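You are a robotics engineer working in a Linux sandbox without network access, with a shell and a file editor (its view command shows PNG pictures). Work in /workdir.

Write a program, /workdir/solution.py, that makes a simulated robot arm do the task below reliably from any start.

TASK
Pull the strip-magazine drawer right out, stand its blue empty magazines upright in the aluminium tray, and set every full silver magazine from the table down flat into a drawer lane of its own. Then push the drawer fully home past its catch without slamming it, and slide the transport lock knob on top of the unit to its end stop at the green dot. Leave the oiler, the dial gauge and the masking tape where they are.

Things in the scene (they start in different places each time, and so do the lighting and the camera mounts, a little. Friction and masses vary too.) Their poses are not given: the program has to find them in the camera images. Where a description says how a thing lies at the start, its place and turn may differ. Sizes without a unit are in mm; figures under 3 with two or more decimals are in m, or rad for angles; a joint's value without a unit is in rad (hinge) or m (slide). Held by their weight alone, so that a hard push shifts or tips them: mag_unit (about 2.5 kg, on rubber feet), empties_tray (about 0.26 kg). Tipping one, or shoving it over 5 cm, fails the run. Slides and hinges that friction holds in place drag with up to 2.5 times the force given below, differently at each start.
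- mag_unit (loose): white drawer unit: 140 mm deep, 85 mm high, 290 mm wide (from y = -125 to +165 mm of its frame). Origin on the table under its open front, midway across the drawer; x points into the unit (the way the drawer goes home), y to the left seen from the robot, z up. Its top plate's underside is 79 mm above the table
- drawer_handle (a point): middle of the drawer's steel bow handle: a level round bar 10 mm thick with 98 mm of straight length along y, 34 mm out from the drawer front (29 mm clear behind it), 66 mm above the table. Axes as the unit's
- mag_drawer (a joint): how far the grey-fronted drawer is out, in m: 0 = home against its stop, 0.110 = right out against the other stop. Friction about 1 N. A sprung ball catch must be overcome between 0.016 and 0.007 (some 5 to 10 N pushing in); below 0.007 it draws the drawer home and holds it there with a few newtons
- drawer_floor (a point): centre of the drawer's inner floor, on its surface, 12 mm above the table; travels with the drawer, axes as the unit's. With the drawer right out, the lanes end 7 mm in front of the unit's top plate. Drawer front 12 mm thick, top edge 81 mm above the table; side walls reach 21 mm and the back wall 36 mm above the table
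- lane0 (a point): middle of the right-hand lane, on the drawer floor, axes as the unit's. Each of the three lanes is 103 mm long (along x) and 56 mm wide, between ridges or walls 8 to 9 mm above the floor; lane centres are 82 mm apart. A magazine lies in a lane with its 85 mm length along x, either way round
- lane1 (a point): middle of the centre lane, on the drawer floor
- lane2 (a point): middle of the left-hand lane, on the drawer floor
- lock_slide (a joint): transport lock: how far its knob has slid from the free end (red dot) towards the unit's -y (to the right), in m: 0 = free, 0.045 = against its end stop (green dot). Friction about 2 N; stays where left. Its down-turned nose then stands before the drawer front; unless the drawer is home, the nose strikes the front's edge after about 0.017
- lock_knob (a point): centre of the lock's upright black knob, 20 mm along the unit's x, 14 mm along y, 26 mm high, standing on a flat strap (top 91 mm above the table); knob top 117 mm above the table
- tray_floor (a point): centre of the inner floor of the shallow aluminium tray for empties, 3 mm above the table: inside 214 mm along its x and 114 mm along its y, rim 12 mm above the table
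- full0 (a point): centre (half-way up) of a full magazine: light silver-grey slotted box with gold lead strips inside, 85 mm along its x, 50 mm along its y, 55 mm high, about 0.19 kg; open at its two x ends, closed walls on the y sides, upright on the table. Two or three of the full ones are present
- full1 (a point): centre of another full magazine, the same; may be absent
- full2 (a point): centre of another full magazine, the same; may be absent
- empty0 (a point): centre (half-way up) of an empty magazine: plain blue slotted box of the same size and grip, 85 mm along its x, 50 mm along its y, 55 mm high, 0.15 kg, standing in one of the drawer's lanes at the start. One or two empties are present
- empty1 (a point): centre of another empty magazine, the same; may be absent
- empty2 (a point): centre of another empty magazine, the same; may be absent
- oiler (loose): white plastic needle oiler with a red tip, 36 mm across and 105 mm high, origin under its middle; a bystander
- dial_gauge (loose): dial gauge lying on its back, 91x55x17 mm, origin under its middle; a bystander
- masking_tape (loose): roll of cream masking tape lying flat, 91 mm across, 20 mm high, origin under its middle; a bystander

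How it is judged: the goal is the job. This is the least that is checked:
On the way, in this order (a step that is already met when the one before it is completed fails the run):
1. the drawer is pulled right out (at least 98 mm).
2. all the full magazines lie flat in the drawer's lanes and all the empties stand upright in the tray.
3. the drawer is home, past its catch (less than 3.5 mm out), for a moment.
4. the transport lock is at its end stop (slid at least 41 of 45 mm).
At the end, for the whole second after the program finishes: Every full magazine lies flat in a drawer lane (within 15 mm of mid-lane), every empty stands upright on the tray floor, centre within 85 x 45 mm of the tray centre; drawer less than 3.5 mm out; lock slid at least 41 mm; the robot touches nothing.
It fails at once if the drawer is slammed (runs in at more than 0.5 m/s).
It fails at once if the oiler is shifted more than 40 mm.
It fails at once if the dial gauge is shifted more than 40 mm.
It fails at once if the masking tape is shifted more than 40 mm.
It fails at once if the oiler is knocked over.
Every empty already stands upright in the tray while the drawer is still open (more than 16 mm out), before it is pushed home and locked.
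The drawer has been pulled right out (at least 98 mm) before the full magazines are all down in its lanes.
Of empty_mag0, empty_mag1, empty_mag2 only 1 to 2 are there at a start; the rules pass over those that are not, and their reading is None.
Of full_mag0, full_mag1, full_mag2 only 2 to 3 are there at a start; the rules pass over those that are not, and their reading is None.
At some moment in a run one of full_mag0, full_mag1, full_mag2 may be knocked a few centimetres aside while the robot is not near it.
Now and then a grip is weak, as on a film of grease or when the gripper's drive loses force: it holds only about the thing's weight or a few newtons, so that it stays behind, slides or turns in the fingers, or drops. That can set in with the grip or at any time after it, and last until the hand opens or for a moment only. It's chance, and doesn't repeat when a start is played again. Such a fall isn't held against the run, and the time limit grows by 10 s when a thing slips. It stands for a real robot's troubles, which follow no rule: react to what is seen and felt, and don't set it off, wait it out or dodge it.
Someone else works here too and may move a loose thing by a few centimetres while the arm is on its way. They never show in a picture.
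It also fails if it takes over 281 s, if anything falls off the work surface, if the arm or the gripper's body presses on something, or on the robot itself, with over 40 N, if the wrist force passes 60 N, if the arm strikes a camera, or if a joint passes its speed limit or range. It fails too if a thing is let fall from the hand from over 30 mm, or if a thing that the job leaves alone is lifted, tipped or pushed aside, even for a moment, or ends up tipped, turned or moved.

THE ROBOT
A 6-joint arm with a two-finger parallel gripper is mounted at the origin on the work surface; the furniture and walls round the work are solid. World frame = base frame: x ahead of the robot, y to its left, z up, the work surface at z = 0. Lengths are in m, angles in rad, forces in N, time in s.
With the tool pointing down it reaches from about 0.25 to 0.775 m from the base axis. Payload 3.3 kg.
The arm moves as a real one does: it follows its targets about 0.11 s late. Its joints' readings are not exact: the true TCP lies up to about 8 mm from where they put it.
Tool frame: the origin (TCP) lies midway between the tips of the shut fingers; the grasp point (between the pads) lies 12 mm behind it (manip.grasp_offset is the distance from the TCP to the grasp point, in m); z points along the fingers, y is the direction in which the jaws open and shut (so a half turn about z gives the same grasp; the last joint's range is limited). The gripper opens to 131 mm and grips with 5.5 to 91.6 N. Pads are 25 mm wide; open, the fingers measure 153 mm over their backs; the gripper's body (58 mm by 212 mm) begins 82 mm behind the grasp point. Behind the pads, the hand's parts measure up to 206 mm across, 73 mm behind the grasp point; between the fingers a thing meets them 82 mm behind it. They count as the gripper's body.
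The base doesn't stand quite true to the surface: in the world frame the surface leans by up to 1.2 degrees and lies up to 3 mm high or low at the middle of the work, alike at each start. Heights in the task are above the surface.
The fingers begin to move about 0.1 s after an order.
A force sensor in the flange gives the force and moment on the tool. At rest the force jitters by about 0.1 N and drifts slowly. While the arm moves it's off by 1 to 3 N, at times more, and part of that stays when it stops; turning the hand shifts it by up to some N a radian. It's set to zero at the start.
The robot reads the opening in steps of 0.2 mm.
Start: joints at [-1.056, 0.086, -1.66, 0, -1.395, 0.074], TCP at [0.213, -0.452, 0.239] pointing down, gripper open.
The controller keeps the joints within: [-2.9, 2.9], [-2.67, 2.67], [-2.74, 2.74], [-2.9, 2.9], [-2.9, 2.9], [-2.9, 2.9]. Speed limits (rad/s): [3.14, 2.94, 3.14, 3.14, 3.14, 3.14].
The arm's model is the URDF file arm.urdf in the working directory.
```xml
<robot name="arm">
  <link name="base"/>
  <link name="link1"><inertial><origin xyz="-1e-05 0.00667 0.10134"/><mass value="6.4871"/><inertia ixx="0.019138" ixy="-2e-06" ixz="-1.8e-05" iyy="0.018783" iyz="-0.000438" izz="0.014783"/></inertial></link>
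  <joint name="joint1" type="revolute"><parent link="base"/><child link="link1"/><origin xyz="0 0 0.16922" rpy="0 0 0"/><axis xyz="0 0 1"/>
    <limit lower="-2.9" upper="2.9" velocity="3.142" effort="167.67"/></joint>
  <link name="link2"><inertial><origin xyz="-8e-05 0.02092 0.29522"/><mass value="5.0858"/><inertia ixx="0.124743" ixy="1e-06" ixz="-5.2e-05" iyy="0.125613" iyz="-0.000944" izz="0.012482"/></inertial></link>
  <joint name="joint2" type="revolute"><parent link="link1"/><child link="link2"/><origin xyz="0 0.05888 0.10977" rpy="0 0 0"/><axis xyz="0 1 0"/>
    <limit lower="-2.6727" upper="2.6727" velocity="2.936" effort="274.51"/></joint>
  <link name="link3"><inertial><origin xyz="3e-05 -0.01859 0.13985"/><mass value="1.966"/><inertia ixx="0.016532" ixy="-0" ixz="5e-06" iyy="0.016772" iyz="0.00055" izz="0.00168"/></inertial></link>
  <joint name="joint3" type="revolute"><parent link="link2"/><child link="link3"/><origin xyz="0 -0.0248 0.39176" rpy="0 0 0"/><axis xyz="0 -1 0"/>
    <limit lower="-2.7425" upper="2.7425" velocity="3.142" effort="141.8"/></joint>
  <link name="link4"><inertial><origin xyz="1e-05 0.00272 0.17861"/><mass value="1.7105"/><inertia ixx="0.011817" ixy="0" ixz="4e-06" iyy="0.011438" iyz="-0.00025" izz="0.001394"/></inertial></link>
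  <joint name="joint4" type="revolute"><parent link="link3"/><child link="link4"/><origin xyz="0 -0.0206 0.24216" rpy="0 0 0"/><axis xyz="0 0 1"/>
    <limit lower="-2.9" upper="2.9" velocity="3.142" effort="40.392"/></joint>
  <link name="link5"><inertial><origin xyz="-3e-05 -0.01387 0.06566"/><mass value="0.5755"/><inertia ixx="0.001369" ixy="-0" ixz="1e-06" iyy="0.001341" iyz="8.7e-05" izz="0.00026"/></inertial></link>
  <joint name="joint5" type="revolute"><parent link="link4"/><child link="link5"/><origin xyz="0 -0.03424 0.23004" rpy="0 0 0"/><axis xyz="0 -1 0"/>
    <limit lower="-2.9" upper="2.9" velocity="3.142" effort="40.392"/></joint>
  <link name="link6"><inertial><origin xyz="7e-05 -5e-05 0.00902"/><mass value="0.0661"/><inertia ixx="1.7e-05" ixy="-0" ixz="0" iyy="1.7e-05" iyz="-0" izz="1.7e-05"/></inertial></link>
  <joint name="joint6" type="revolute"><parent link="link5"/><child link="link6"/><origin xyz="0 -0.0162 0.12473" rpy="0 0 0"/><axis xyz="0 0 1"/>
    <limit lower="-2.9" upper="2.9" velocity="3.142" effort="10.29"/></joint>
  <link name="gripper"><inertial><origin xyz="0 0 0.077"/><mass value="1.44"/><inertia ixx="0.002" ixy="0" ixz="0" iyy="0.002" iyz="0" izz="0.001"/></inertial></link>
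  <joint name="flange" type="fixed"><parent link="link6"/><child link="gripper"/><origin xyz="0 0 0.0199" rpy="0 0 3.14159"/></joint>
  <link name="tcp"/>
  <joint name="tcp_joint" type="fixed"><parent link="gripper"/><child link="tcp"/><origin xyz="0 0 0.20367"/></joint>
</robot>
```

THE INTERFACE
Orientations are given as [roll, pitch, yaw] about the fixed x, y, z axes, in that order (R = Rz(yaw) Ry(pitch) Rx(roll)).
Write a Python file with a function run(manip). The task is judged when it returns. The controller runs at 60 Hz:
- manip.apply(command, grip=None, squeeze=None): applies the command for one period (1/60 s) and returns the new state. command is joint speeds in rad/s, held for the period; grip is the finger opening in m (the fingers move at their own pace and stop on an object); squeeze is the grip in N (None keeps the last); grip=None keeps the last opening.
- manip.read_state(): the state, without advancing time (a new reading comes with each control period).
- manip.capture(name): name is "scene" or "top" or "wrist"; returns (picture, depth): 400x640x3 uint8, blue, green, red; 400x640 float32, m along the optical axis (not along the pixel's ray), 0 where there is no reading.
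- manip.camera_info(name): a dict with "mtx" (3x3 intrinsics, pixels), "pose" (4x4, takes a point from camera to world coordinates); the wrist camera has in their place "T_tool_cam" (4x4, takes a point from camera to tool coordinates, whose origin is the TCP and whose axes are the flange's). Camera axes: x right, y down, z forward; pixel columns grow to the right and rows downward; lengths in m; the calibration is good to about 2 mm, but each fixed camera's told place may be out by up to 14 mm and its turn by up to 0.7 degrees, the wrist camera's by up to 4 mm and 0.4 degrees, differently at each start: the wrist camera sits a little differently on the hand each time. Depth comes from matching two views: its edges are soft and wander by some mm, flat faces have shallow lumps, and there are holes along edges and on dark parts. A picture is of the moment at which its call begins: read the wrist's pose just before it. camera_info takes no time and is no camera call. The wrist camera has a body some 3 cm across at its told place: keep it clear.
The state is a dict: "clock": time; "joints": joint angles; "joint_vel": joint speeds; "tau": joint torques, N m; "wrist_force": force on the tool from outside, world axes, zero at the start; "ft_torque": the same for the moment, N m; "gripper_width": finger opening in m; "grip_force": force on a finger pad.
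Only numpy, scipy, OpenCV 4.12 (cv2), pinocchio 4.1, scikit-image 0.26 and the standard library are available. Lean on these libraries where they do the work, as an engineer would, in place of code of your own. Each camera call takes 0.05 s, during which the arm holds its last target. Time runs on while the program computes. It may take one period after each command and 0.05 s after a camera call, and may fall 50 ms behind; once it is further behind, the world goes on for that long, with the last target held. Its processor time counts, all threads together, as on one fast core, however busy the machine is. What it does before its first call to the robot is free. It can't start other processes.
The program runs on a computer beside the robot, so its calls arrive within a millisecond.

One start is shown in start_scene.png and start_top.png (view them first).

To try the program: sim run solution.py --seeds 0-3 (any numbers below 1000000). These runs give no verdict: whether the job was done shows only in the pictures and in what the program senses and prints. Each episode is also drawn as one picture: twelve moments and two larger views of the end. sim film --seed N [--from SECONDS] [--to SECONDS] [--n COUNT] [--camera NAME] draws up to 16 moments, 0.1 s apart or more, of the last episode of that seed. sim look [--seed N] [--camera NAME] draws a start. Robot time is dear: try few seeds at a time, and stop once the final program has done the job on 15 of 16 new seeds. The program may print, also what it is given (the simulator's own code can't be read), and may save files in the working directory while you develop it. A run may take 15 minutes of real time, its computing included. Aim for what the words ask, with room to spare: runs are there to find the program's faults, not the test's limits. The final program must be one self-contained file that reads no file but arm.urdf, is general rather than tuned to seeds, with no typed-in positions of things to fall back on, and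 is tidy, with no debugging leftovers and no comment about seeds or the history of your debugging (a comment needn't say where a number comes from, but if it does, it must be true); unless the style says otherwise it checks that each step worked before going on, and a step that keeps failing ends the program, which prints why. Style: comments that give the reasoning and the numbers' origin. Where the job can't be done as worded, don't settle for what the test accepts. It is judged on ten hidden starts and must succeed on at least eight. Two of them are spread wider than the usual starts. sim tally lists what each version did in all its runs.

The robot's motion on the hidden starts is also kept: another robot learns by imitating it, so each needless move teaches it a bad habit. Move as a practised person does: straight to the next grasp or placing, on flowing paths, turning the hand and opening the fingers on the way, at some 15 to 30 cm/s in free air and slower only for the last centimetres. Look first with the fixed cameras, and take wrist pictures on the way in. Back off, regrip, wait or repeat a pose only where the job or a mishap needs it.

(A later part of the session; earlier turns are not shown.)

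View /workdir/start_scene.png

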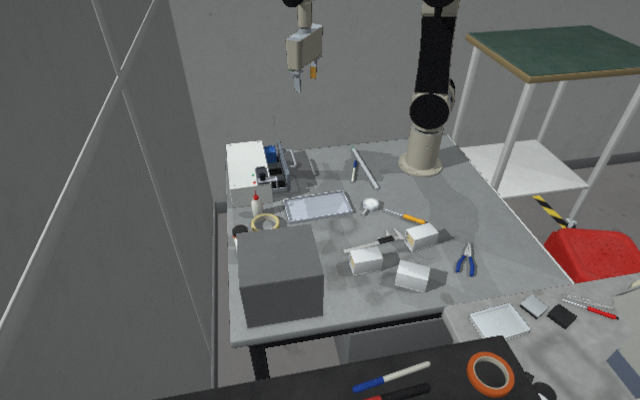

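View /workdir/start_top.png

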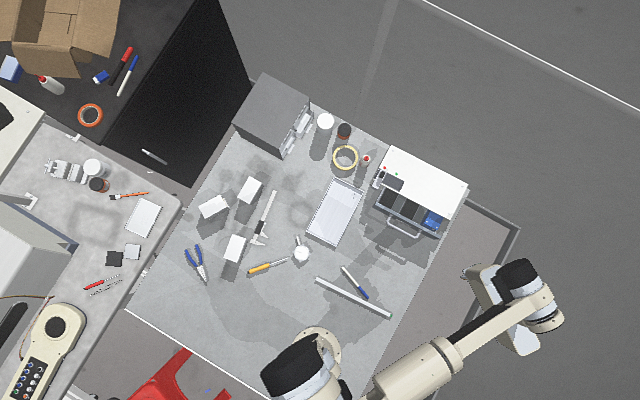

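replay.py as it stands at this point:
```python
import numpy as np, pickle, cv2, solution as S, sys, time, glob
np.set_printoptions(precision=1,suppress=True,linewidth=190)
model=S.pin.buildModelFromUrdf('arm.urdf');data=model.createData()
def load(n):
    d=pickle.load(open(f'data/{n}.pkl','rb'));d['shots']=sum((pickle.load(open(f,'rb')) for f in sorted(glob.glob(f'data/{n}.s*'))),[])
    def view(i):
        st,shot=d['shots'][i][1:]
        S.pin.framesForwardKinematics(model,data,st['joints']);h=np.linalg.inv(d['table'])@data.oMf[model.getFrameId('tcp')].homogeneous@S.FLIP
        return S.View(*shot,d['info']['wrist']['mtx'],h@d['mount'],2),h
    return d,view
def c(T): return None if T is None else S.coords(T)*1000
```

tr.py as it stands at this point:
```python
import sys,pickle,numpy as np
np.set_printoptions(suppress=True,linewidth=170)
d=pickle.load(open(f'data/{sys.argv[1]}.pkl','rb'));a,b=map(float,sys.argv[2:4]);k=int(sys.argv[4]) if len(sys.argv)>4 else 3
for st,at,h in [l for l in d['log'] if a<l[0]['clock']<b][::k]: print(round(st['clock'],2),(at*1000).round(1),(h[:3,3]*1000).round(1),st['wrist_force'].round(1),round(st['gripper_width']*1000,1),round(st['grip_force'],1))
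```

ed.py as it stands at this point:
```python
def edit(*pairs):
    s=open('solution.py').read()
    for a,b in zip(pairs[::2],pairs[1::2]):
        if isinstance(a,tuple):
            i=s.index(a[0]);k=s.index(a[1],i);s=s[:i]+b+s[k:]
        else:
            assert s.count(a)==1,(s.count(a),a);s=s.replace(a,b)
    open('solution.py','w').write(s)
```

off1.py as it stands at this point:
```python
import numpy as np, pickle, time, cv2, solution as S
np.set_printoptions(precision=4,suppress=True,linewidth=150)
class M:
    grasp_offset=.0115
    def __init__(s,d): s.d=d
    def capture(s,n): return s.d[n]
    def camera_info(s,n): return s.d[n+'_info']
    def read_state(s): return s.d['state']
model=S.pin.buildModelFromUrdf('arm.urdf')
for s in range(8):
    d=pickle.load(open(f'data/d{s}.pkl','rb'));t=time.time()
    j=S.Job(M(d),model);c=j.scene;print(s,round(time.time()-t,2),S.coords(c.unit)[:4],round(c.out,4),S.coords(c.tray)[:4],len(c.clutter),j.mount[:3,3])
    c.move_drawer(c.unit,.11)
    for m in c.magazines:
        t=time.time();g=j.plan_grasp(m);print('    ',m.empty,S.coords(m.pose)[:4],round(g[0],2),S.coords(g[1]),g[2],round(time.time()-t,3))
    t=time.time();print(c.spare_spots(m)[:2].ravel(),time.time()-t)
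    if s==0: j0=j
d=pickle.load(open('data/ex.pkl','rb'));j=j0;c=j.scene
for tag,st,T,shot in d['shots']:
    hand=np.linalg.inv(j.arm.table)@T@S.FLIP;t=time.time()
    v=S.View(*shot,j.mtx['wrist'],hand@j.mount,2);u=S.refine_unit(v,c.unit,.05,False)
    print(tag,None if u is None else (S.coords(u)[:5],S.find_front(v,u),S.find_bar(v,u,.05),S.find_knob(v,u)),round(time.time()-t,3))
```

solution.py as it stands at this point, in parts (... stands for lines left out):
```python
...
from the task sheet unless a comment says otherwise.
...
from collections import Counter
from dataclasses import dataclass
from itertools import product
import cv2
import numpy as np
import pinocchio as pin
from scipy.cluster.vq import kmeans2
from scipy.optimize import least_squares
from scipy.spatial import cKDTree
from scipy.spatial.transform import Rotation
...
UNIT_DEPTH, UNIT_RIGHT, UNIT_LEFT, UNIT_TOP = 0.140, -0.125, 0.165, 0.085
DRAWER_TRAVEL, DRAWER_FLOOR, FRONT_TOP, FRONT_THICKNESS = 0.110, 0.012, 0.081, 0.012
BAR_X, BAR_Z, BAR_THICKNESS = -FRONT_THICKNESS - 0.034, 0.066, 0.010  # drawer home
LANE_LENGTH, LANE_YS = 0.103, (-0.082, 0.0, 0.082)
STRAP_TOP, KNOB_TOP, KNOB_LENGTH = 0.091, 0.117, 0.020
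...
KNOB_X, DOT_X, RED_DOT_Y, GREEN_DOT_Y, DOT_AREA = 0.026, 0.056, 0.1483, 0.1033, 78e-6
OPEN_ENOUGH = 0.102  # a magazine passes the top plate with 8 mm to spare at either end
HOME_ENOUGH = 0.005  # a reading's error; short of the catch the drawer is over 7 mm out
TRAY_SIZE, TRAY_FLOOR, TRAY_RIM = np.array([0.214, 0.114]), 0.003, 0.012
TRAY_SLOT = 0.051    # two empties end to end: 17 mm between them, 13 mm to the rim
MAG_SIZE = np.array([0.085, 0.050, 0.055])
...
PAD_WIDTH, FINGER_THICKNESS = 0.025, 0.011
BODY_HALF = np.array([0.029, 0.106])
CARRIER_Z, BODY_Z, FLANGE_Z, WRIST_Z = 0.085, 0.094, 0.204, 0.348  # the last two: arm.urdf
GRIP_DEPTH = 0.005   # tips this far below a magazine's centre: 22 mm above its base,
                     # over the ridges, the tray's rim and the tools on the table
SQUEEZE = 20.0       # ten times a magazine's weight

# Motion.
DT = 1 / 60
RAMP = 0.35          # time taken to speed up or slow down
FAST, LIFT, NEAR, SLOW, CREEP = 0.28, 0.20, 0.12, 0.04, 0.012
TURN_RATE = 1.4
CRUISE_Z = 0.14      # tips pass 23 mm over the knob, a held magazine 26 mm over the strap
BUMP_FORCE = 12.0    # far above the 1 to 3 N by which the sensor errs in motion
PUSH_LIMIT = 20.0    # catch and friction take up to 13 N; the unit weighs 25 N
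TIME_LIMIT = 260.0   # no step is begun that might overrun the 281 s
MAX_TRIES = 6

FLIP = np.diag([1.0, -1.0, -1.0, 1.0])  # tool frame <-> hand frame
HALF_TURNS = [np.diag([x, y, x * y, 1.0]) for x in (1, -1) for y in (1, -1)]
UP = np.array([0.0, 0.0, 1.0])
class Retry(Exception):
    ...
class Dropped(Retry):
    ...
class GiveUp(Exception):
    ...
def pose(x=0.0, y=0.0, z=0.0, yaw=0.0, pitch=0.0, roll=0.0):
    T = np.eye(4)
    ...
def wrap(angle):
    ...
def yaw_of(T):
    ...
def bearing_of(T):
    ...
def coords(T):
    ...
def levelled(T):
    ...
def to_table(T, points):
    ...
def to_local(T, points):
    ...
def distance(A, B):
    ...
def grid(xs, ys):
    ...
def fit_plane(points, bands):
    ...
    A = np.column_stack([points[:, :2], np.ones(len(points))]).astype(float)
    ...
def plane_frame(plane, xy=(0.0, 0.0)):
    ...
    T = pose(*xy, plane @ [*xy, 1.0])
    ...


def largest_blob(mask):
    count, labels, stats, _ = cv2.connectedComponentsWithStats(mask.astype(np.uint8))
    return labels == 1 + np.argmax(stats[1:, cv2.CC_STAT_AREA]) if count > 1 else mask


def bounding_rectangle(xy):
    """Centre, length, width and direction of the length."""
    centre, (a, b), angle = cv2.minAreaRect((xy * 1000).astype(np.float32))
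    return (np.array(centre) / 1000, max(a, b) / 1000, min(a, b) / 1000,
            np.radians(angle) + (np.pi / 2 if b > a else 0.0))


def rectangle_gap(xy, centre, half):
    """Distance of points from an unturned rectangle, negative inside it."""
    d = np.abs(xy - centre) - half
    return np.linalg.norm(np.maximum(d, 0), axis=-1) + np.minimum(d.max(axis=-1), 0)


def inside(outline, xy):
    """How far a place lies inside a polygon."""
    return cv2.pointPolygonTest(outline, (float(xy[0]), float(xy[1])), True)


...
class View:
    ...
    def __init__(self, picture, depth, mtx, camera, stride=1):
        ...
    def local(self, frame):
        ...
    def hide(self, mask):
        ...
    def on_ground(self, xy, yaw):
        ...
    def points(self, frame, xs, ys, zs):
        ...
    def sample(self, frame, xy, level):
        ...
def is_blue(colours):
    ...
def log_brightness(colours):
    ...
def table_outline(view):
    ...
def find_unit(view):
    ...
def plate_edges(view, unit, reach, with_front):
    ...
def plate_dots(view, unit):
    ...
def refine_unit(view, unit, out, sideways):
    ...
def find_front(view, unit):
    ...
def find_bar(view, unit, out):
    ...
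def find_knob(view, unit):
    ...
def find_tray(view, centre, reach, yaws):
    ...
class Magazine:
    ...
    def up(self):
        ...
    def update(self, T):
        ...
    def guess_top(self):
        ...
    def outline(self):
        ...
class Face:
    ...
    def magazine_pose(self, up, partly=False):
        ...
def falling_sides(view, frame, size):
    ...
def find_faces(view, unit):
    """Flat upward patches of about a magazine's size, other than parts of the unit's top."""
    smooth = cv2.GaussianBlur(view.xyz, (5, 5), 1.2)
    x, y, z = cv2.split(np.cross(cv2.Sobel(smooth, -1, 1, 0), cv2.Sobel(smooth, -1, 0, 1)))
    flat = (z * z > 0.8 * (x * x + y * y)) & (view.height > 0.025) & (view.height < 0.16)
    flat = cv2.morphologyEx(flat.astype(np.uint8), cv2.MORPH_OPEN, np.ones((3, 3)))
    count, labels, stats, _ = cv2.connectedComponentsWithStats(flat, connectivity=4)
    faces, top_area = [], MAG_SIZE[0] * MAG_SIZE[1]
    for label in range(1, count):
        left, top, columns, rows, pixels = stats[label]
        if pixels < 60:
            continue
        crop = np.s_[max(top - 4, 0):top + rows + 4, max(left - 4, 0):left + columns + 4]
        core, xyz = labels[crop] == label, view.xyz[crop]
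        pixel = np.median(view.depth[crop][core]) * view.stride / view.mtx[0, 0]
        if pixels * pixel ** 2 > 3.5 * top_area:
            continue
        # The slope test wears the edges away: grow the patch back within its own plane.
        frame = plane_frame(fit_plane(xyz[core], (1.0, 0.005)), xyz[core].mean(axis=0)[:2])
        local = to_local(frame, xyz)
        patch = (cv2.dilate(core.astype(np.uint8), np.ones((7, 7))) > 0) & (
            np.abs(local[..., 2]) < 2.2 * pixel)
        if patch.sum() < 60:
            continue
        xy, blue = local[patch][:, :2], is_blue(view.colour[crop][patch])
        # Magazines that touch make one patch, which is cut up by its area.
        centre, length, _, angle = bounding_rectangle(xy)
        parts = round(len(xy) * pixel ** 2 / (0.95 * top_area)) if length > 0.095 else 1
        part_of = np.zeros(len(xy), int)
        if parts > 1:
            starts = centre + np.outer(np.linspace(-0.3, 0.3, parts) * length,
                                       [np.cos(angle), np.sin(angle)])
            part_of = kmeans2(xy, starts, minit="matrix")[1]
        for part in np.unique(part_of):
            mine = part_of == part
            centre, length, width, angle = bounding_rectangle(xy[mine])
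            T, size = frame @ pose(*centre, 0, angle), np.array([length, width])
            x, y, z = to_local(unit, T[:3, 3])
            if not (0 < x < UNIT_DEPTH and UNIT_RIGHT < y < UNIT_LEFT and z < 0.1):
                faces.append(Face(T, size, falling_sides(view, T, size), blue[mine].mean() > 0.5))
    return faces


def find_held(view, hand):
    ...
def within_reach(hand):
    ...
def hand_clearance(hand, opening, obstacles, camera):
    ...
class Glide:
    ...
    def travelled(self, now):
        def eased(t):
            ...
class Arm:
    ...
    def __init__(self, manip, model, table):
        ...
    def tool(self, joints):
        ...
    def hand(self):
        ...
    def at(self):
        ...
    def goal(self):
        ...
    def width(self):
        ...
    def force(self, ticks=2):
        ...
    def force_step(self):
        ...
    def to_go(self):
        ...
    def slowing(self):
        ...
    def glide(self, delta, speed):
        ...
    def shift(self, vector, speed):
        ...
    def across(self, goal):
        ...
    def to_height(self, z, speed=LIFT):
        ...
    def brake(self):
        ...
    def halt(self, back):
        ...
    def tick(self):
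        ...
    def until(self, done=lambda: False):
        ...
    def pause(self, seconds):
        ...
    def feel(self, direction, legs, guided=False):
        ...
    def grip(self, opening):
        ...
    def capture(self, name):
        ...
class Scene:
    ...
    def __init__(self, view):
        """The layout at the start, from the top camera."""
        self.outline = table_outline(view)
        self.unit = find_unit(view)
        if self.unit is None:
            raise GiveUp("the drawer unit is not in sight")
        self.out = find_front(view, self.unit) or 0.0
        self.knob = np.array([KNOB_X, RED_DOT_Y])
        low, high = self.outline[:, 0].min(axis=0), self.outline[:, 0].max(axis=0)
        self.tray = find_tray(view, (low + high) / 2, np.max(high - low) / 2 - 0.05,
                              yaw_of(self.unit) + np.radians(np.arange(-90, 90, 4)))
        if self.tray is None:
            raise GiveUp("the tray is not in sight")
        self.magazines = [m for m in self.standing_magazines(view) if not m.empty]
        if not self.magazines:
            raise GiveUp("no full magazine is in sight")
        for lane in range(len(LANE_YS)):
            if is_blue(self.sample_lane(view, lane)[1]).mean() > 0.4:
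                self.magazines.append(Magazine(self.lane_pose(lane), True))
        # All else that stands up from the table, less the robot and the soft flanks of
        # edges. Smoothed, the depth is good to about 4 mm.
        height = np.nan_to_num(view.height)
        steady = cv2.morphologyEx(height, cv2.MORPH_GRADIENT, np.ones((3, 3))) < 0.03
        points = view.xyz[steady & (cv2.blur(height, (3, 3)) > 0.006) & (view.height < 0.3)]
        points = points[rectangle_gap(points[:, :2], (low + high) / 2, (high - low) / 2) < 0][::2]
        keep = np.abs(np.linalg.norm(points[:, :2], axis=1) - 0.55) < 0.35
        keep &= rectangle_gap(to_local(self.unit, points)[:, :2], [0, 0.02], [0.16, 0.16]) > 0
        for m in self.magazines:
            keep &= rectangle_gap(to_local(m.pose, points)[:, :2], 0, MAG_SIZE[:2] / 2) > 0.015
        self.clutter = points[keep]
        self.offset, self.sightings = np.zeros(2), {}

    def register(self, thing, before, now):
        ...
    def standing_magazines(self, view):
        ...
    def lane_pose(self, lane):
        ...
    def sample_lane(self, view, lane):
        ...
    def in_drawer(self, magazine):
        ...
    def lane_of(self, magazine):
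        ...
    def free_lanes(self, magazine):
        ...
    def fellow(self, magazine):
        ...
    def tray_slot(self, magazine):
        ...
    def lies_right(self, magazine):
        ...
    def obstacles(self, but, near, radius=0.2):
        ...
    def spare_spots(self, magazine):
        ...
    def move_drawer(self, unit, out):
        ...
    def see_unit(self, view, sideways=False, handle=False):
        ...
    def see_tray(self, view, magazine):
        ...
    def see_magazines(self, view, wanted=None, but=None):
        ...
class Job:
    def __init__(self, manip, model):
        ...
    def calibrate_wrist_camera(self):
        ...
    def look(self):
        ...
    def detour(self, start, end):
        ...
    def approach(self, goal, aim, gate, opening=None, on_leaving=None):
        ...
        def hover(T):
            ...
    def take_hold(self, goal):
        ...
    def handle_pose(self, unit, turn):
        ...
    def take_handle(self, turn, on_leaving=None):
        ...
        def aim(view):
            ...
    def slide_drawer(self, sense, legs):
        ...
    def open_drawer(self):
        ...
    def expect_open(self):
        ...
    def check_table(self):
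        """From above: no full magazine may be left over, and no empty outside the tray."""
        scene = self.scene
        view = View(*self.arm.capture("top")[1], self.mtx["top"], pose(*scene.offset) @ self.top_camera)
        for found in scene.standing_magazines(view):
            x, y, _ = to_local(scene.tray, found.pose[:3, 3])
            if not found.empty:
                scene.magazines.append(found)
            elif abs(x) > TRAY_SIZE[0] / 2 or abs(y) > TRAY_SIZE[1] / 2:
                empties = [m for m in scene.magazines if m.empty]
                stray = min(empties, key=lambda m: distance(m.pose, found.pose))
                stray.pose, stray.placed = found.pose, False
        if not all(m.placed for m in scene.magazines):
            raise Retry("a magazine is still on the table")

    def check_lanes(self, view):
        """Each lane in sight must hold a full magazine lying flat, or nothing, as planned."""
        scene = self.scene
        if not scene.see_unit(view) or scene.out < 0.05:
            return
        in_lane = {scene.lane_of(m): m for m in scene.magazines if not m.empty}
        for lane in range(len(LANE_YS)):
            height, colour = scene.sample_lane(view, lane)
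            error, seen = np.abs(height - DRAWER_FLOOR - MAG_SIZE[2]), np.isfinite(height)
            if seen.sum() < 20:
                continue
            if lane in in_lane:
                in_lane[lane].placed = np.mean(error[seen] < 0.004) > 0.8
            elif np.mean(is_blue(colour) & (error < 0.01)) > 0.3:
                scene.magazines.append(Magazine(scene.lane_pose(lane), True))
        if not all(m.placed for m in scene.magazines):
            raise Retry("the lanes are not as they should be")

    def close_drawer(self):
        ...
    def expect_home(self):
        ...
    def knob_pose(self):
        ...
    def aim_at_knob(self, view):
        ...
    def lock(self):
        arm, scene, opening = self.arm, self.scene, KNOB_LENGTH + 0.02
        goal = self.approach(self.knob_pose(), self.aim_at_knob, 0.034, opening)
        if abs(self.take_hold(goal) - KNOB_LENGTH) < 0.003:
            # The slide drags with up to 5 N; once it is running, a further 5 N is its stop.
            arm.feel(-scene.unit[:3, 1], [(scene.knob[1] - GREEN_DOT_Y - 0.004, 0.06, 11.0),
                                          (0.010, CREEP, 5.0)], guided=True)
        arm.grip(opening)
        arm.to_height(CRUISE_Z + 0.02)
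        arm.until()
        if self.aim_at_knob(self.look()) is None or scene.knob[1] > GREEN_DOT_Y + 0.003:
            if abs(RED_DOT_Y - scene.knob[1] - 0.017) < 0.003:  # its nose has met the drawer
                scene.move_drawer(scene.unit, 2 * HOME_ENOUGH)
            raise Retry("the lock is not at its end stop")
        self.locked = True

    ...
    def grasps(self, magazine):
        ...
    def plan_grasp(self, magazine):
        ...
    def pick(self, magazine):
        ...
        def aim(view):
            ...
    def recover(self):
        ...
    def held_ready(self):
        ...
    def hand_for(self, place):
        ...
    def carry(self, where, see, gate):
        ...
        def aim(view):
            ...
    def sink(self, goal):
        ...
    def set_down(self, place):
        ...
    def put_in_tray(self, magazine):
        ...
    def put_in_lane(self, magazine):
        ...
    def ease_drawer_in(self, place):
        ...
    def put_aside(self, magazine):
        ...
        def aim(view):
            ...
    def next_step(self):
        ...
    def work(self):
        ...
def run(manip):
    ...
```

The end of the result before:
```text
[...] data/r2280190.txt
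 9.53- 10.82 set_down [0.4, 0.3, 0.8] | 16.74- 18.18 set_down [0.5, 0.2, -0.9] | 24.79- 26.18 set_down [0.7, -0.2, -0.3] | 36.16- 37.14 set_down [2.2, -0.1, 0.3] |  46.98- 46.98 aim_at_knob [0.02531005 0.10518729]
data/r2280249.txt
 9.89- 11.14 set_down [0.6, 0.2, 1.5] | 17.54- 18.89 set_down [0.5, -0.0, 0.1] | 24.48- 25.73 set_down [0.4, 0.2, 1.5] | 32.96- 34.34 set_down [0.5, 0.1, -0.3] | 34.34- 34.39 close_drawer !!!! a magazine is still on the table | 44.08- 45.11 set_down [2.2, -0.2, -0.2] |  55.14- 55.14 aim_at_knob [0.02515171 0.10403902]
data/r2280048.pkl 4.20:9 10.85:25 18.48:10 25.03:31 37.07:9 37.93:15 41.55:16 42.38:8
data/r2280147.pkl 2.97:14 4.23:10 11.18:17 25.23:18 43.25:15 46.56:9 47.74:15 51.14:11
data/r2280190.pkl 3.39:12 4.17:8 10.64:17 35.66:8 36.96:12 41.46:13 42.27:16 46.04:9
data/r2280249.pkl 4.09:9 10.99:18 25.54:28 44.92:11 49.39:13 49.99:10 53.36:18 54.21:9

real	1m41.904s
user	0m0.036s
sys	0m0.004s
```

```bash
cd /workdir; cat > t5.py <<'E'
from replay import *
class M:
    grasp_offset=.0115
    def __init__(s,d): s.d=d
    def capture(s,n): return next(x[2] for x in s.d['shots'] if x[0]==n)
    def camera_info(s,n): return s.d['info'][n]
    def read_state(s): return s.d['shots'][0][1]
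for n in sys.argv[1:]:
    d,view=load(n);m=M(d);j=S.Job(m,model);v=S.View(*m.capture('top'),j.mtx['top'],j.top_camera)
    for f in S.find_faces(v,j.scene.unit):
        if S.inside(j.scene.outline,f.pose[:2,3])>-.01: print(c(f.pose),f.size*1000,f.falls.ravel().astype(int),f.blue,f.magazine_pose(2) is not None)
E
python3 t5.py r2280249; python3 tr.py r2280048 24.6 25.15 2;  python3 tr.py r2280048 40.9 42.5 4; grep -B1 -A1 see_mag data/r2280249.txt | awk '$1+0>11 && $1+0<40' | cut -c1-220
```

View /workdir/pics/film_24_4.png

```text
[ 778.3  -27.7   74.4 2360.7   -7.3  -92.3] [52.1 49.3] [1 1 1 1] False False
[ 758.8 -100.5   50.5 2336.9  -60.1 -107. ] [48.4 42.2] [0 1 1 1] False False
[ 499.6  312.6   56.2 2819.1    4.1  -76.7] [86.9 47.7] [1 1 1 1] False True
[  466.3  -316.9    64.4 -3530.1   -24.6   -28.2] [51.5 49.7] [0 1 1 1] True False
[ 461.2  424.    54.8 2888.7   -2.    -5.8] [91.5 49.8] [1 1 1 1] False True
[ 425.9 -388.4   67.  1022.9 -105.9  -18.3] [55.4 49.5] [1 1 0 1] True False
[ 416.7  300.7   55.5 2988.   -21.7    9.2] [103.3  55.8] [1 1 1 1] False False
24.62 [ 426.7  -19.9   29.3 -559.3   -3.6    0. ] [427.5 -19.8  31.3] [-1.1 -1.1 -1.7] 49.9 20.0
24.65 [ 426.7  -19.9   29.  -559.3   -3.6    0. ] [427.4 -19.8  30.9] [-0.8 -0.9 -1.4] 49.9 20.0
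24.68 [ 426.7  -19.9   28.7 -559.3   -3.6    0. ] [427.4 -19.9  30.6] [-0.8 -0.9 -1.4] 49.9 20.0
24.72 [ 426.7  -19.9   28.3 -559.3   -3.6    0. ] [427.4 -19.9  30.2] [-1.  -0.7 -1.2] 49.9 20.0
24.75 [ 426.7  -19.9   28.  -559.3   -3.6    0. ] [427.4 -19.9  29.8] [-1.  -0.9 -1.4] 49.9 20.0
24.78 [ 426.7  -19.9   27.7 -559.3   -3.6    0. ] [427.4 -19.9  29.5] [-1.  -0.8 -1.5] 49.9 20.0
24.82 [ 426.7  -19.9   27.3 -559.3   -3.6    0. ] [427.3 -19.9  29.1] [-0.6 -1.1 -1.2] 49.9 20.0
24.85 [ 426.7  -19.9   26.9 -559.3   -3.6    0. ] [427.3 -19.9  28.8] [-0.5 -1.3 -1.4] 49.9 20.0
24.88 [ 426.7  -19.9   26.5 -559.3   -3.6    0. ] [427.3 -19.9  28.4] [-0.6 -1.2 -1.2] 49.9 20.0
24.92 [ 426.7  -19.9   26.1 -559.3   -3.6    0. ] [427.3 -19.9  28. ] [-1.1 -0.7 -1.5] 49.9 20.0
24.95 [ 426.7  -19.9   25.7 -559.3   -3.6    0. ] [427.3 -19.9  27.6] [-0.8 -0.7 -1.2] 49.9 20.0
24.98 [ 426.7  -19.9   25.3 -559.3   -3.6    0. ] [427.2 -19.9  27.2] [-1.2 -1.   1.5] 49.9 20.0
25.02 [ 427.3  -20.    27.4 -559.2   -4.8    0.6] [427.3 -20.   26.9] [-4.3  1.7 20.9] 49.9 20.0
25.05 [ 427.3  -20.    27.4 -559.2   -4.8    0.6] [427.4 -20.   26.8] [-5.   3.6 27.3] 49.9 20.0
25.08 [ 427.3  -20.    27.4 -559.2   -4.8    0.6] [427.4 -20.   26.8] [-5.1  3.2 27.8] 49.9 20.0
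25.12 [ 427.3  -20.    27.4 -559.2   -4.8    0.6] [427.4 -20.   26.8] [-2.5 -0.6  0.1] 50.7 0.0
40.92 [ 548.5 -221.   100.6 1079.9    0.     0. ] [ 548.3 -220.1  100.7] [-1.  -4.7  0.1] 40.0 0.0
40.98 [ 548.5 -221.   100.6 1079.9    0.     0. ] [ 548.6 -220.2  100.5] [-0.4 -4.5  0.2] 40.0 0.0
41.05 [ 548.5 -221.   100.6 1079.9    0.     0. ] [ 548.8 -220.3  100.5] [-0.7 -4.8  0.6] 32.1 0.0
41.12 [ 548.5 -221.   100.6 1079.9    0.     0. ] [ 548.8 -220.3  100.5] [ 3.  -7.7  2.7] 19.8 20.2
41.18 [ 548.5 -221.   100.6 1079.9    0.     0. ] [ 549.2 -220.5  100.5] [-0.6 -3.9  3. ] 19.8 20.0
41.25 [ 548.4 -221.3  100.6 1079.9    0.     0. ] [ 549.2 -220.5  100.5] [ 0.  -3.   3.3] 19.8 20.0
41.32 [ 547.9 -222.2  100.6 1079.9    0.     0. ] [ 549.2 -220.6  100.5] [ 0.5 -2.3  4.1] 19.8 20.0
41.38 [ 546.9 -224.1  100.6 1079.9    0.     0. ] [ 549.  -220.9  100.5] [-0.8 -1.5  5.1] 19.8 20.0
41.45 [ 545.4 -226.9  100.7 1079.9    0.     0. ] [ 548.5 -222.1  100.4] [-3.9  1.1  6.5] 19.8 20.0
41.52 [ 543.5 -230.2  100.8 1079.9    0.     0. ] [ 547.4 -224.2  100.3] [-5.3  1.5 13.3] 19.8 20.0
41.58 [ 541.4 -233.7  101.  1079.9    0.     0. ] [ 545.9 -227.1  100.3] [-6.4  2.  13.2] 19.8 20.0
41.65 [ 539.4 -237.2  101.2 1079.9    0.     0. ] [ 544.  -230.5  100.3] [-4.   0.8 10.2] 19.8 20.0
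41.72 [ 537.5 -240.7  101.4 1079.9    0.     0. ] [ 542.  -234.   100.4] [-1.3 -1.   6.9] 19.8 20.0
41.78 [ 535.6 -244.2  101.4 1079.9    0.     0. ] [ 540.  -237.6  100.5] [ 1.2 -2.5  4.8] 19.8 20.0
41.85 [ 533.8 -247.6  101.5 1079.9    0.     0. ] [ 538.1 -241.2  100.5] [ 1.8 -2.6  3.3] 19.8 20.0
41.92 [ 532.2 -250.6  101.5 1079.9    0.     0. ] [ 536.1 -244.8  100.6] [ 3.  -3.   0.8] 19.8 20.0
41.98 [ 531.1 -252.8  101.4 1079.9    0.     0. ] [ 534.3 -248.1  100.6] [ 3.6 -4.1 -1. ] 19.8 20.0
42.05 [ 530.4 -254.3  101.3 1079.9    0.     0. ] [ 532.7 -251.   100.7] [ 4.5 -4.5 -3.3] 19.8 20.0
42.12 [ 530.1 -255.2  101.2 1079.9    0.     0. ] [ 531.6 -253.1  100.7] [ 4.7 -5.  -4.8] 19.8 20.0
42.18 [ 529.8 -256.   101.1 1079.9    0.     0. ] [ 530.8 -254.5  100.8] [ 4.3 -5.  -4.9] 19.8 20.0
42.25 [ 529.5 -256.7  100.9 1079.9    0.     0. ] [ 530.4 -255.4  100.7] [ 4.1 -4.  -4.6] 19.8 20.0
42.32 [ 529.2 -257.5  100.8 1079.9    0.     0. ] [ 530.  -256.1  100.7] [ 3.3 -3.9 -3.9] 19.8 20.0
42.38 [ 528.9 -258.2  100.7 1079.9    0.     0. ] [ 529.7 -256.6  100.7] [ 5.4  1.5 -2.7] 19.8 20.0
42.45 [ 530.  -256.2  100.7 1079.5   -1.2   -0.2] [ 529.7 -256.6  100.7] [ 5.3 -0.4 -2. ] 19.8 20.0
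 12.69- 12.79 look (9, [520.5, 243.5, 143.5, -358.2, -8.6], '')
 12.79- 12.79 see_magazines [(0, [500.5, 309.8, 27.0, 2812.5, -5.4, -2.1])]
 13.22- 13.32 look (10, [502.9, 308.9, 118.8, -330.5, 0.7], '')
 13.32- 13.32 see_magazines [(0, [501.9, 309.0, 26.6, 2822.1, -3.0, 1.0])]
 14.07- 14.36 grip 50.1
 19.99- 19.99 see_unit (True, [499.1, -325.6, 0.6, -472.9, 0.0], 109.6)
 19.99- 19.99 see_magazines [(1, [411.9, -375.0, 39.3, -454.2, -3.7, 3.7]), (0, [485.3, -226.7, 39.9, -482.2, -2.4, 2.5])]
 20.41- 20.51 look (14, [413.9, -377.2, 124.8, -454.3, -11.9], '')
 20.51- 20.51 see_unit (True, [498.6, -325.5, 1.0, -470.2, 0.0], 109.6)
 20.51- 20.51 see_magazines [(1, [411.0, -374.1, 39.8, -482.3, -1.9, 2.3]), (0, [483.3, -225.7, 40.4, -485.3, -1.9, 4.8])]
 21.38- 21.66 grip 49.9
 23.61- 23.71 look (15, [447.2, -48.8, 142.0, -482.4, 0.4], [0.6, 0.0, 5.5, 0.0, 2.6, 0.0])
 23.71- 23.71 see_magazines [(1, [546.4, -20.5, 30.6, -480.8, 1.3, 3.6]), (0, [486.5, -227.0, 38.1, -469.5, -0.5, 3.5])]
 23.71- 23.71 see_tray (True, [501.1, 3.0, -1.0, -477.9])
 24.11- 24.21 look (16, [458.6, 26.6, 126.8, -478.2, -10.8], [1.3, 0.0, 5.5, 0.0, 0.5, 0.0])
 24.21- 24.21 see_magazines [(1, [547.9, -21.5, 30.2, -484.6, 1.7, 1.3])]
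 24.21- 24.21 see_tray (True, [502.5, 1.6, -1.4, -477.9])
 27.48- 27.57 look (17, [465.7, 350.1, 143.0, -294.3, -6.9], '')
 27.57- 27.57 see_magazines [(0, [458.5, 418.8, 26.4, 2876.8, -6.2, 3.8])]
 27.99- 28.09 look (18, [461.8, 418.7, 119.3, -266.0, 1.3], '')
 28.09- 28.09 see_magazines [(0, [459.3, 418.3, 26.1, 2876.9, -3.5, 2.8])]
 28.84- 29.12 grip 49.9
 36.94- 37.04 look (22, [412.5, 225.8, 143.1, -363.5, -6.5], '')
 37.04- 37.04 see_magazines [(0, [405.6, 299.4, 26.6, 2906.9, -5.6, 1.5]), (1, [459.8, 25.5, 29.0, -464.8, 2.2, -0.2])]
 37.52- 37.62 look (23, [409.4, 299.7, 119.3, -238.2, -0.4], '')
 37.62- 37.62 see_magazines [(0, [406.7, 298.5, 26.3, 2934.8, -2.9, 3.2])]
 38.49- 38.77 grip 49.9
```

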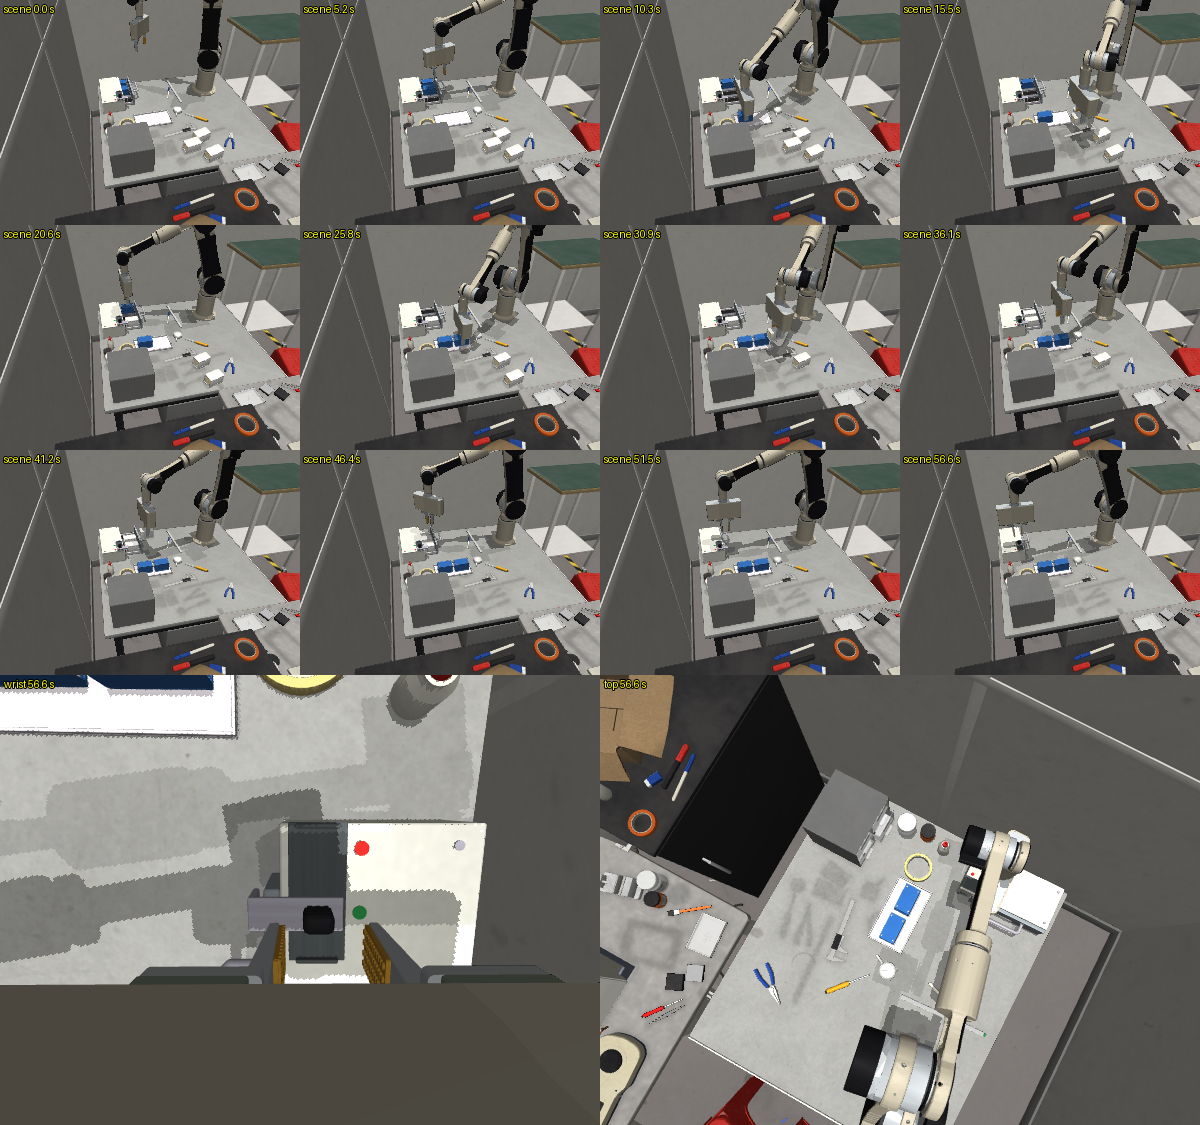

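```bash
cd /workdir; cat > e6.py <<'E'
from ed import edit
edit(("def bounding_rectangle","def rectangle_gap"),'''def bounding_rectangle(xy):
    """Centre, length, width and direction of the length of the smallest rectangle round
    points that fill it evenly. The outer 2 % on each side may be strays."""
    _, (a, b), angle = cv2.minAreaRect((xy * 1000).astype(np.float32))
    angles = np.radians(angle + (90 if b > a else 0) + np.arange(-12, 12.5))
    axes = np.array([[np.cos(angles), np.sin(angles)], [-np.sin(angles), np.cos(angles)]])
    spans = np.einsum("aik,ni->kan", axes, xy[::1 + len(xy) // 1500])
    low, high = np.percentile(spans, [2, 98], axis=2)
    best = np.argmin(np.prod(high - low, axis=1))
    return (low + high)[best] @ axes[..., best] / 2, *((high - low)[best] / 0.96), angles[best]


''',
"""        patch = (cv2.dilate(core.astype(np.uint8), np.ones((7, 7))) > 0) & (
            np.abs(local[..., 2]) < 2.2 * pixel)
""","""        to_core, to_others = (cv2.distanceTransform((~mask).astype(np.uint8), cv2.DIST_L2, 3)
                              for mask in (core, flat[crop] > core))
        patch = (to_core < np.minimum(to_others, 4)) & (np.abs(local[..., 2]) < 2.2 * pixel)
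""",
"""        for m in self.magazines:
            keep &= rectangle_gap(to_local(m.pose, points)[:, :2], 0, MAG_SIZE[:2] / 2) > 0.015
        self.clutter = points[keep]
        self.offset, self.sightings = np.zeros(2), {}
""","""        self.clutter, self.magazines = points[keep], []
        self.offset, self.sightings = np.zeros(2), {}
        for magazine in self.standing_magazines(view):
            if not magazine.empty:
                self.add(magazine)
        if not self.magazines:
            raise GiveUp("no full magazine is in sight")
        for lane in range(len(LANE_YS)):
            if is_blue(self.sample_lane(view, lane)[1]).mean() > 0.4:
                self.add(Magazine(self.lane_pose(lane), True))

    def add(self, magazine):
        self.magazines.append(magazine)
        gap = rectangle_gap(to_local(magazine.pose, self.clutter)[:, :2], 0, MAG_SIZE[:2] / 2)
        self.clutter = self.clutter[gap > 0.015]
""",
("        self.magazines = [m for m in self.standing_magazines(view) if not m.empty]","        # All else that stands"),"",
"# All else that stands up","# All that stands up",
"scene.magazines.append(found)","scene.add(found)",
"scene.magazines.append(Magazine(scene.lane_pose(lane), True))","scene.add(Magazine(scene.lane_pose(lane), True))",
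"0.04, 0.012\nTURN","0.04, 0.010\nTURN",
"GREEN_DOT_Y + 0.003:","GREEN_DOT_Y + 0.004:",
)
E
python3 e6.py; python3 t5.py r2280249 r2280048 r2280147; python3 off1.py | cut -c1-80 | head -52
```

```text
[ 777.6  -27.5   74.4 2239.1  -18.5  -90.7] [49.  48.4] [1 1 1 1] False False
[ 757.4  -99.5   50.6 2249.9  -69.2 -101.4] [44.3 41.4] [1 1 1 1] False False
[ 499.8  312.5   56.2 2790.2    1.8  -76.8] [85.3 44.6] [1 1 1 1] False True
[  466.   -315.9    64.4 -3582.5   -26.1   -26.9] [48.6 47.5] [0 1 1 1] True False
[ 460.3  424.1   54.8 2888.7   -2.    -5.8] [87.1 46.8] [1 1 1 1] False True
[ 425.9 -389.2   67.  1083.7 -104.6  -24.7] [50.9 47.4] [1 1 0 1] True False
[ 410.3  302.2   55.6 2809.3  -19.8   13. ] [87.7 49.7] [1 1 1 1] False True
[ 785.8  -28.9   75.3 2661.1   69.6   80.2] [51.9 51. ] [0 1 1 1] False False
[ 601.3  238.8   54.5 2895.4  -44.5  102.5] [78.2 49. ] [1 1 1 1] False True
[ 476.8 -251.3   65.1  982.6   66.8  -17.6] [47.5 43.4] [1 1 0 1] True False
[ 394.7 -395.3   66.2 1002.9  -18.9  -42.6] [46.6 44.6] [0 1 0 1] True False
[ 338.1  337.    55.9 3036.1   15.4   19.3] [78.5 48.2] [1 1 1 1] False True
[ 793.6  -26.9   74.6 1578.2   57.3  -14. ] [50.1 48.2] [1 1 1 1] False False
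[ 642.5  291.1   55.7 2576.7   31.7   51.2] [77.4 47.5] [1 1 1 1] False True
[ 535.7  333.6   56.  2829.6  -14.7  -52.7] [80.6 50.5] [1 1 1 1] False True
[ 438.  -263.5   66.9 2546.   -71.6  -24.7] [64.2 48.5] [0 1 1 1] True False
[ 405.3  331.4   55.7 2084.4    1.4  -20.3] [81.  48.3] [1 1 1 1] False True
[  394.1  -325.2    69.8 -3822.5  -174.9    40.2] [71.8 60.9] [0 1 1 1] True False
0 0.25 [ 0.4616 -0.2778  0.0003 -0.567 ] 0.0494 [ 0.5506  0.0461  0.0001 -0.5321
     False [0.6414 0.2877 0.0288 2.5679] 0.0 [ 0.      0.     -0.005  -3.1416 -0
     False [0.5349 0.3346 0.0281 2.7581] 0.07 [ 0.      0.     -0.005  -3.1416 -
     False [0.4063 0.3284 0.0275 2.1285] 0.18 [ 0.      0.     -0.005  -3.1416 -
     True [ 0.3683 -0.3155  0.0398 -0.567 ] 0.0 [ 0.     0.    -0.005  0.    -0.
     True [ 0.4123 -0.2463  0.0398 -0.567 ] 0.0 [ 0.     0.    -0.005  0.    -0.
[ 0.36 -0.06  0.38 -0.04] 0.006360769271850586
1 0.22 [ 0.4765 -0.2542  0.0001 -0.4951] 0.0494 [ 0.5158  0.0351 -0.     -0.4602
     False [0.5997 0.2035 0.0286 2.8342] 0.08 [ 0.      0.     -0.005  -3.1416 -
     False [0.4598 0.3277 0.0274 2.0496] 0.24 [ 0.      0.     -0.005  -3.1416 -
     True [ 0.3861 -0.2985  0.0396 -0.4951] 0.0 [ 0.     0.    -0.005  0.    -0.
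[ 0.22 -0.24  0.32 -0.06] 0.005302906036376953
2 0.24 [ 0.4808 -0.263   0.0001 -0.5421] 0.0552 [ 0.5254  0.0212  0.     -0.577 
     False [0.6275 0.2068 0.0287 2.2827] 0.58 [ 0.015   0.     -0.005  -3.1416 -
     False [0.5222 0.27   0.0275 2.4861] 0.05 [ 0.      0.     -0.005  -3.1416 -
     False [0.4687 0.4341 0.0292 2.5166] 0.03 [ 0.      0.     -0.005  -3.1416 -
     True [ 0.473  -0.1626  0.0396 -0.5421] 0.0 [ 0.     0.    -0.005  0.    -0.
[ 0.36 -0.04  0.34 -0.06] 0.00496363639831543
3 0.23 [ 0.5225 -0.2752 -0.     -0.5035] 0.0466 [ 0.5568  0.0098 -0.0006 -0.4686
     False [0.569  0.2997 0.0279 2.2819] 0.14 [ 0.      0.     -0.005  -3.1416 -
     False [0.4152 0.3343 0.0273 2.5935] 0.02 [ 0.      0.     -0.005  -3.1416 -
     True [ 0.4712 -0.247   0.0395 -0.5035] 0.0 [ 0.     0.    -0.005  0.    -0.
     True [ 0.5108 -0.1752  0.0395 -0.5035] 0.0 [ 0.     0.    -0.005  0.    -0.
[ 0.38 -0.06  0.38 -0.08] 0.005458354949951172
4 0.21 [ 0.4799 -0.3248  0.0001 -0.5006] 0.0568 [ 0.4971  0.0035  0.0001 -0.5355
     False [0.5006 0.3124 0.0273 2.8116] 0.07 [ 0.      0.     -0.005  -3.1416 -
     False [0.46   0.4202 0.0277 2.8105] 0.07 [ 0.      0.     -0.005  -3.1416 -
     False [0.4095 0.3045 0.0284 2.8086] 0.07 [ 0.      0.     -0.005  -3.1416 -
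     True [ 0.3893 -0.3687  0.0396 -0.5006] 0.0 [ 0.     0.    -0.005  0.    -0.
     True [ 0.4286 -0.2968  0.0396 -0.5006] 0.0 [ 0.     0.    -0.005  0.    -0.
[ 0.26 -0.22  0.36 -0.12] 0.00543975830078125
5 0.2 [ 0.4517 -0.3348  0.0003 -0.4852] 0.0548 [ 0.4711 -0.0463  0.0002 -0.5899]
     False [0.5993 0.2361 0.0283 2.8546] 0.08 [ 0.      0.     -0.005  -3.1416 -
     False [0.3372 0.3377 0.0291 2.9721] 0.13 [ 0.      0.     -0.005  -3.1416 -
     True [ 0.3617 -0.38    0.0398 -0.4852] 0.0 [ 0.     0.    -0.005  0.    -0.
     True [ 0.4382 -0.2349  0.0398 -0.4852] 0.0 [ 0.     0.    -0.005  0.    -0.
[ 0.22 -0.24  0.24 -0.24] 0.00505828857421875
6 0.23 [ 0.4715 -0.2789  0.0005 -0.5177] 0.0608 [ 0.4948  0.0245 -0.0003 -0.4828
     False [0.5337 0.2553 0.0271 2.7357] 0.04 [ 0.      0.     -0.005  -3.1416 -
     False [0.5058 0.3728 0.0262 2.3777] 0.1 [ 0.      0.     -0.005  -3.1416 -0
     False [0.3934 0.3624 0.0281 2.5293] 0.04 [ 0.      0.     -0.005  -3.1416 -
     True [ 0.3801 -0.3212  0.04   -0.5177] 0.0 [ 0.     0.    -0.005  0.    -0.
     True [ 0.4207 -0.2499  0.04   -0.5177] 0.0 [ 0.     0.    -0.005  0.    -0.
[ 0.32 -0.08  0.36 -0.06] 0.0056056976318359375
7 0.23 [ 0.4363 -0.3141 -0.0001 -0.533 ] 0.0537 [ 0.5162  0.0028 -0.0001 -0.4981
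     False [0.5403 0.2583 0.0282 2.2526] 0.14 [ 0.      0.     -0.005  -3.1416 -
     False [0.4083 0.4015 0.028  2.6324] 0.01 [ 0.      0.     -0.005  -3.1416 -
     True [ 0.3859 -0.2844  0.0394 -0.533 ] 0.0 [ 0.     0.    -0.005  0.    -0.
     True [ 0.4276 -0.2138  0.0394 -0.533 ] 0.0 [ 0.     0.    -0.005  0.    -0.
[ 0.36 -0.08  0.34 -0.06] 0.005412101745605469
u0 (array([ 0.4635, -0.2786,  0.007 , -0.5292,  0.    ]), np.float64(0.049912963
m0 (array([ 0.4634, -0.2788,  0.007 , -0.5294,  0.    ]), np.float64(0.049841986
```

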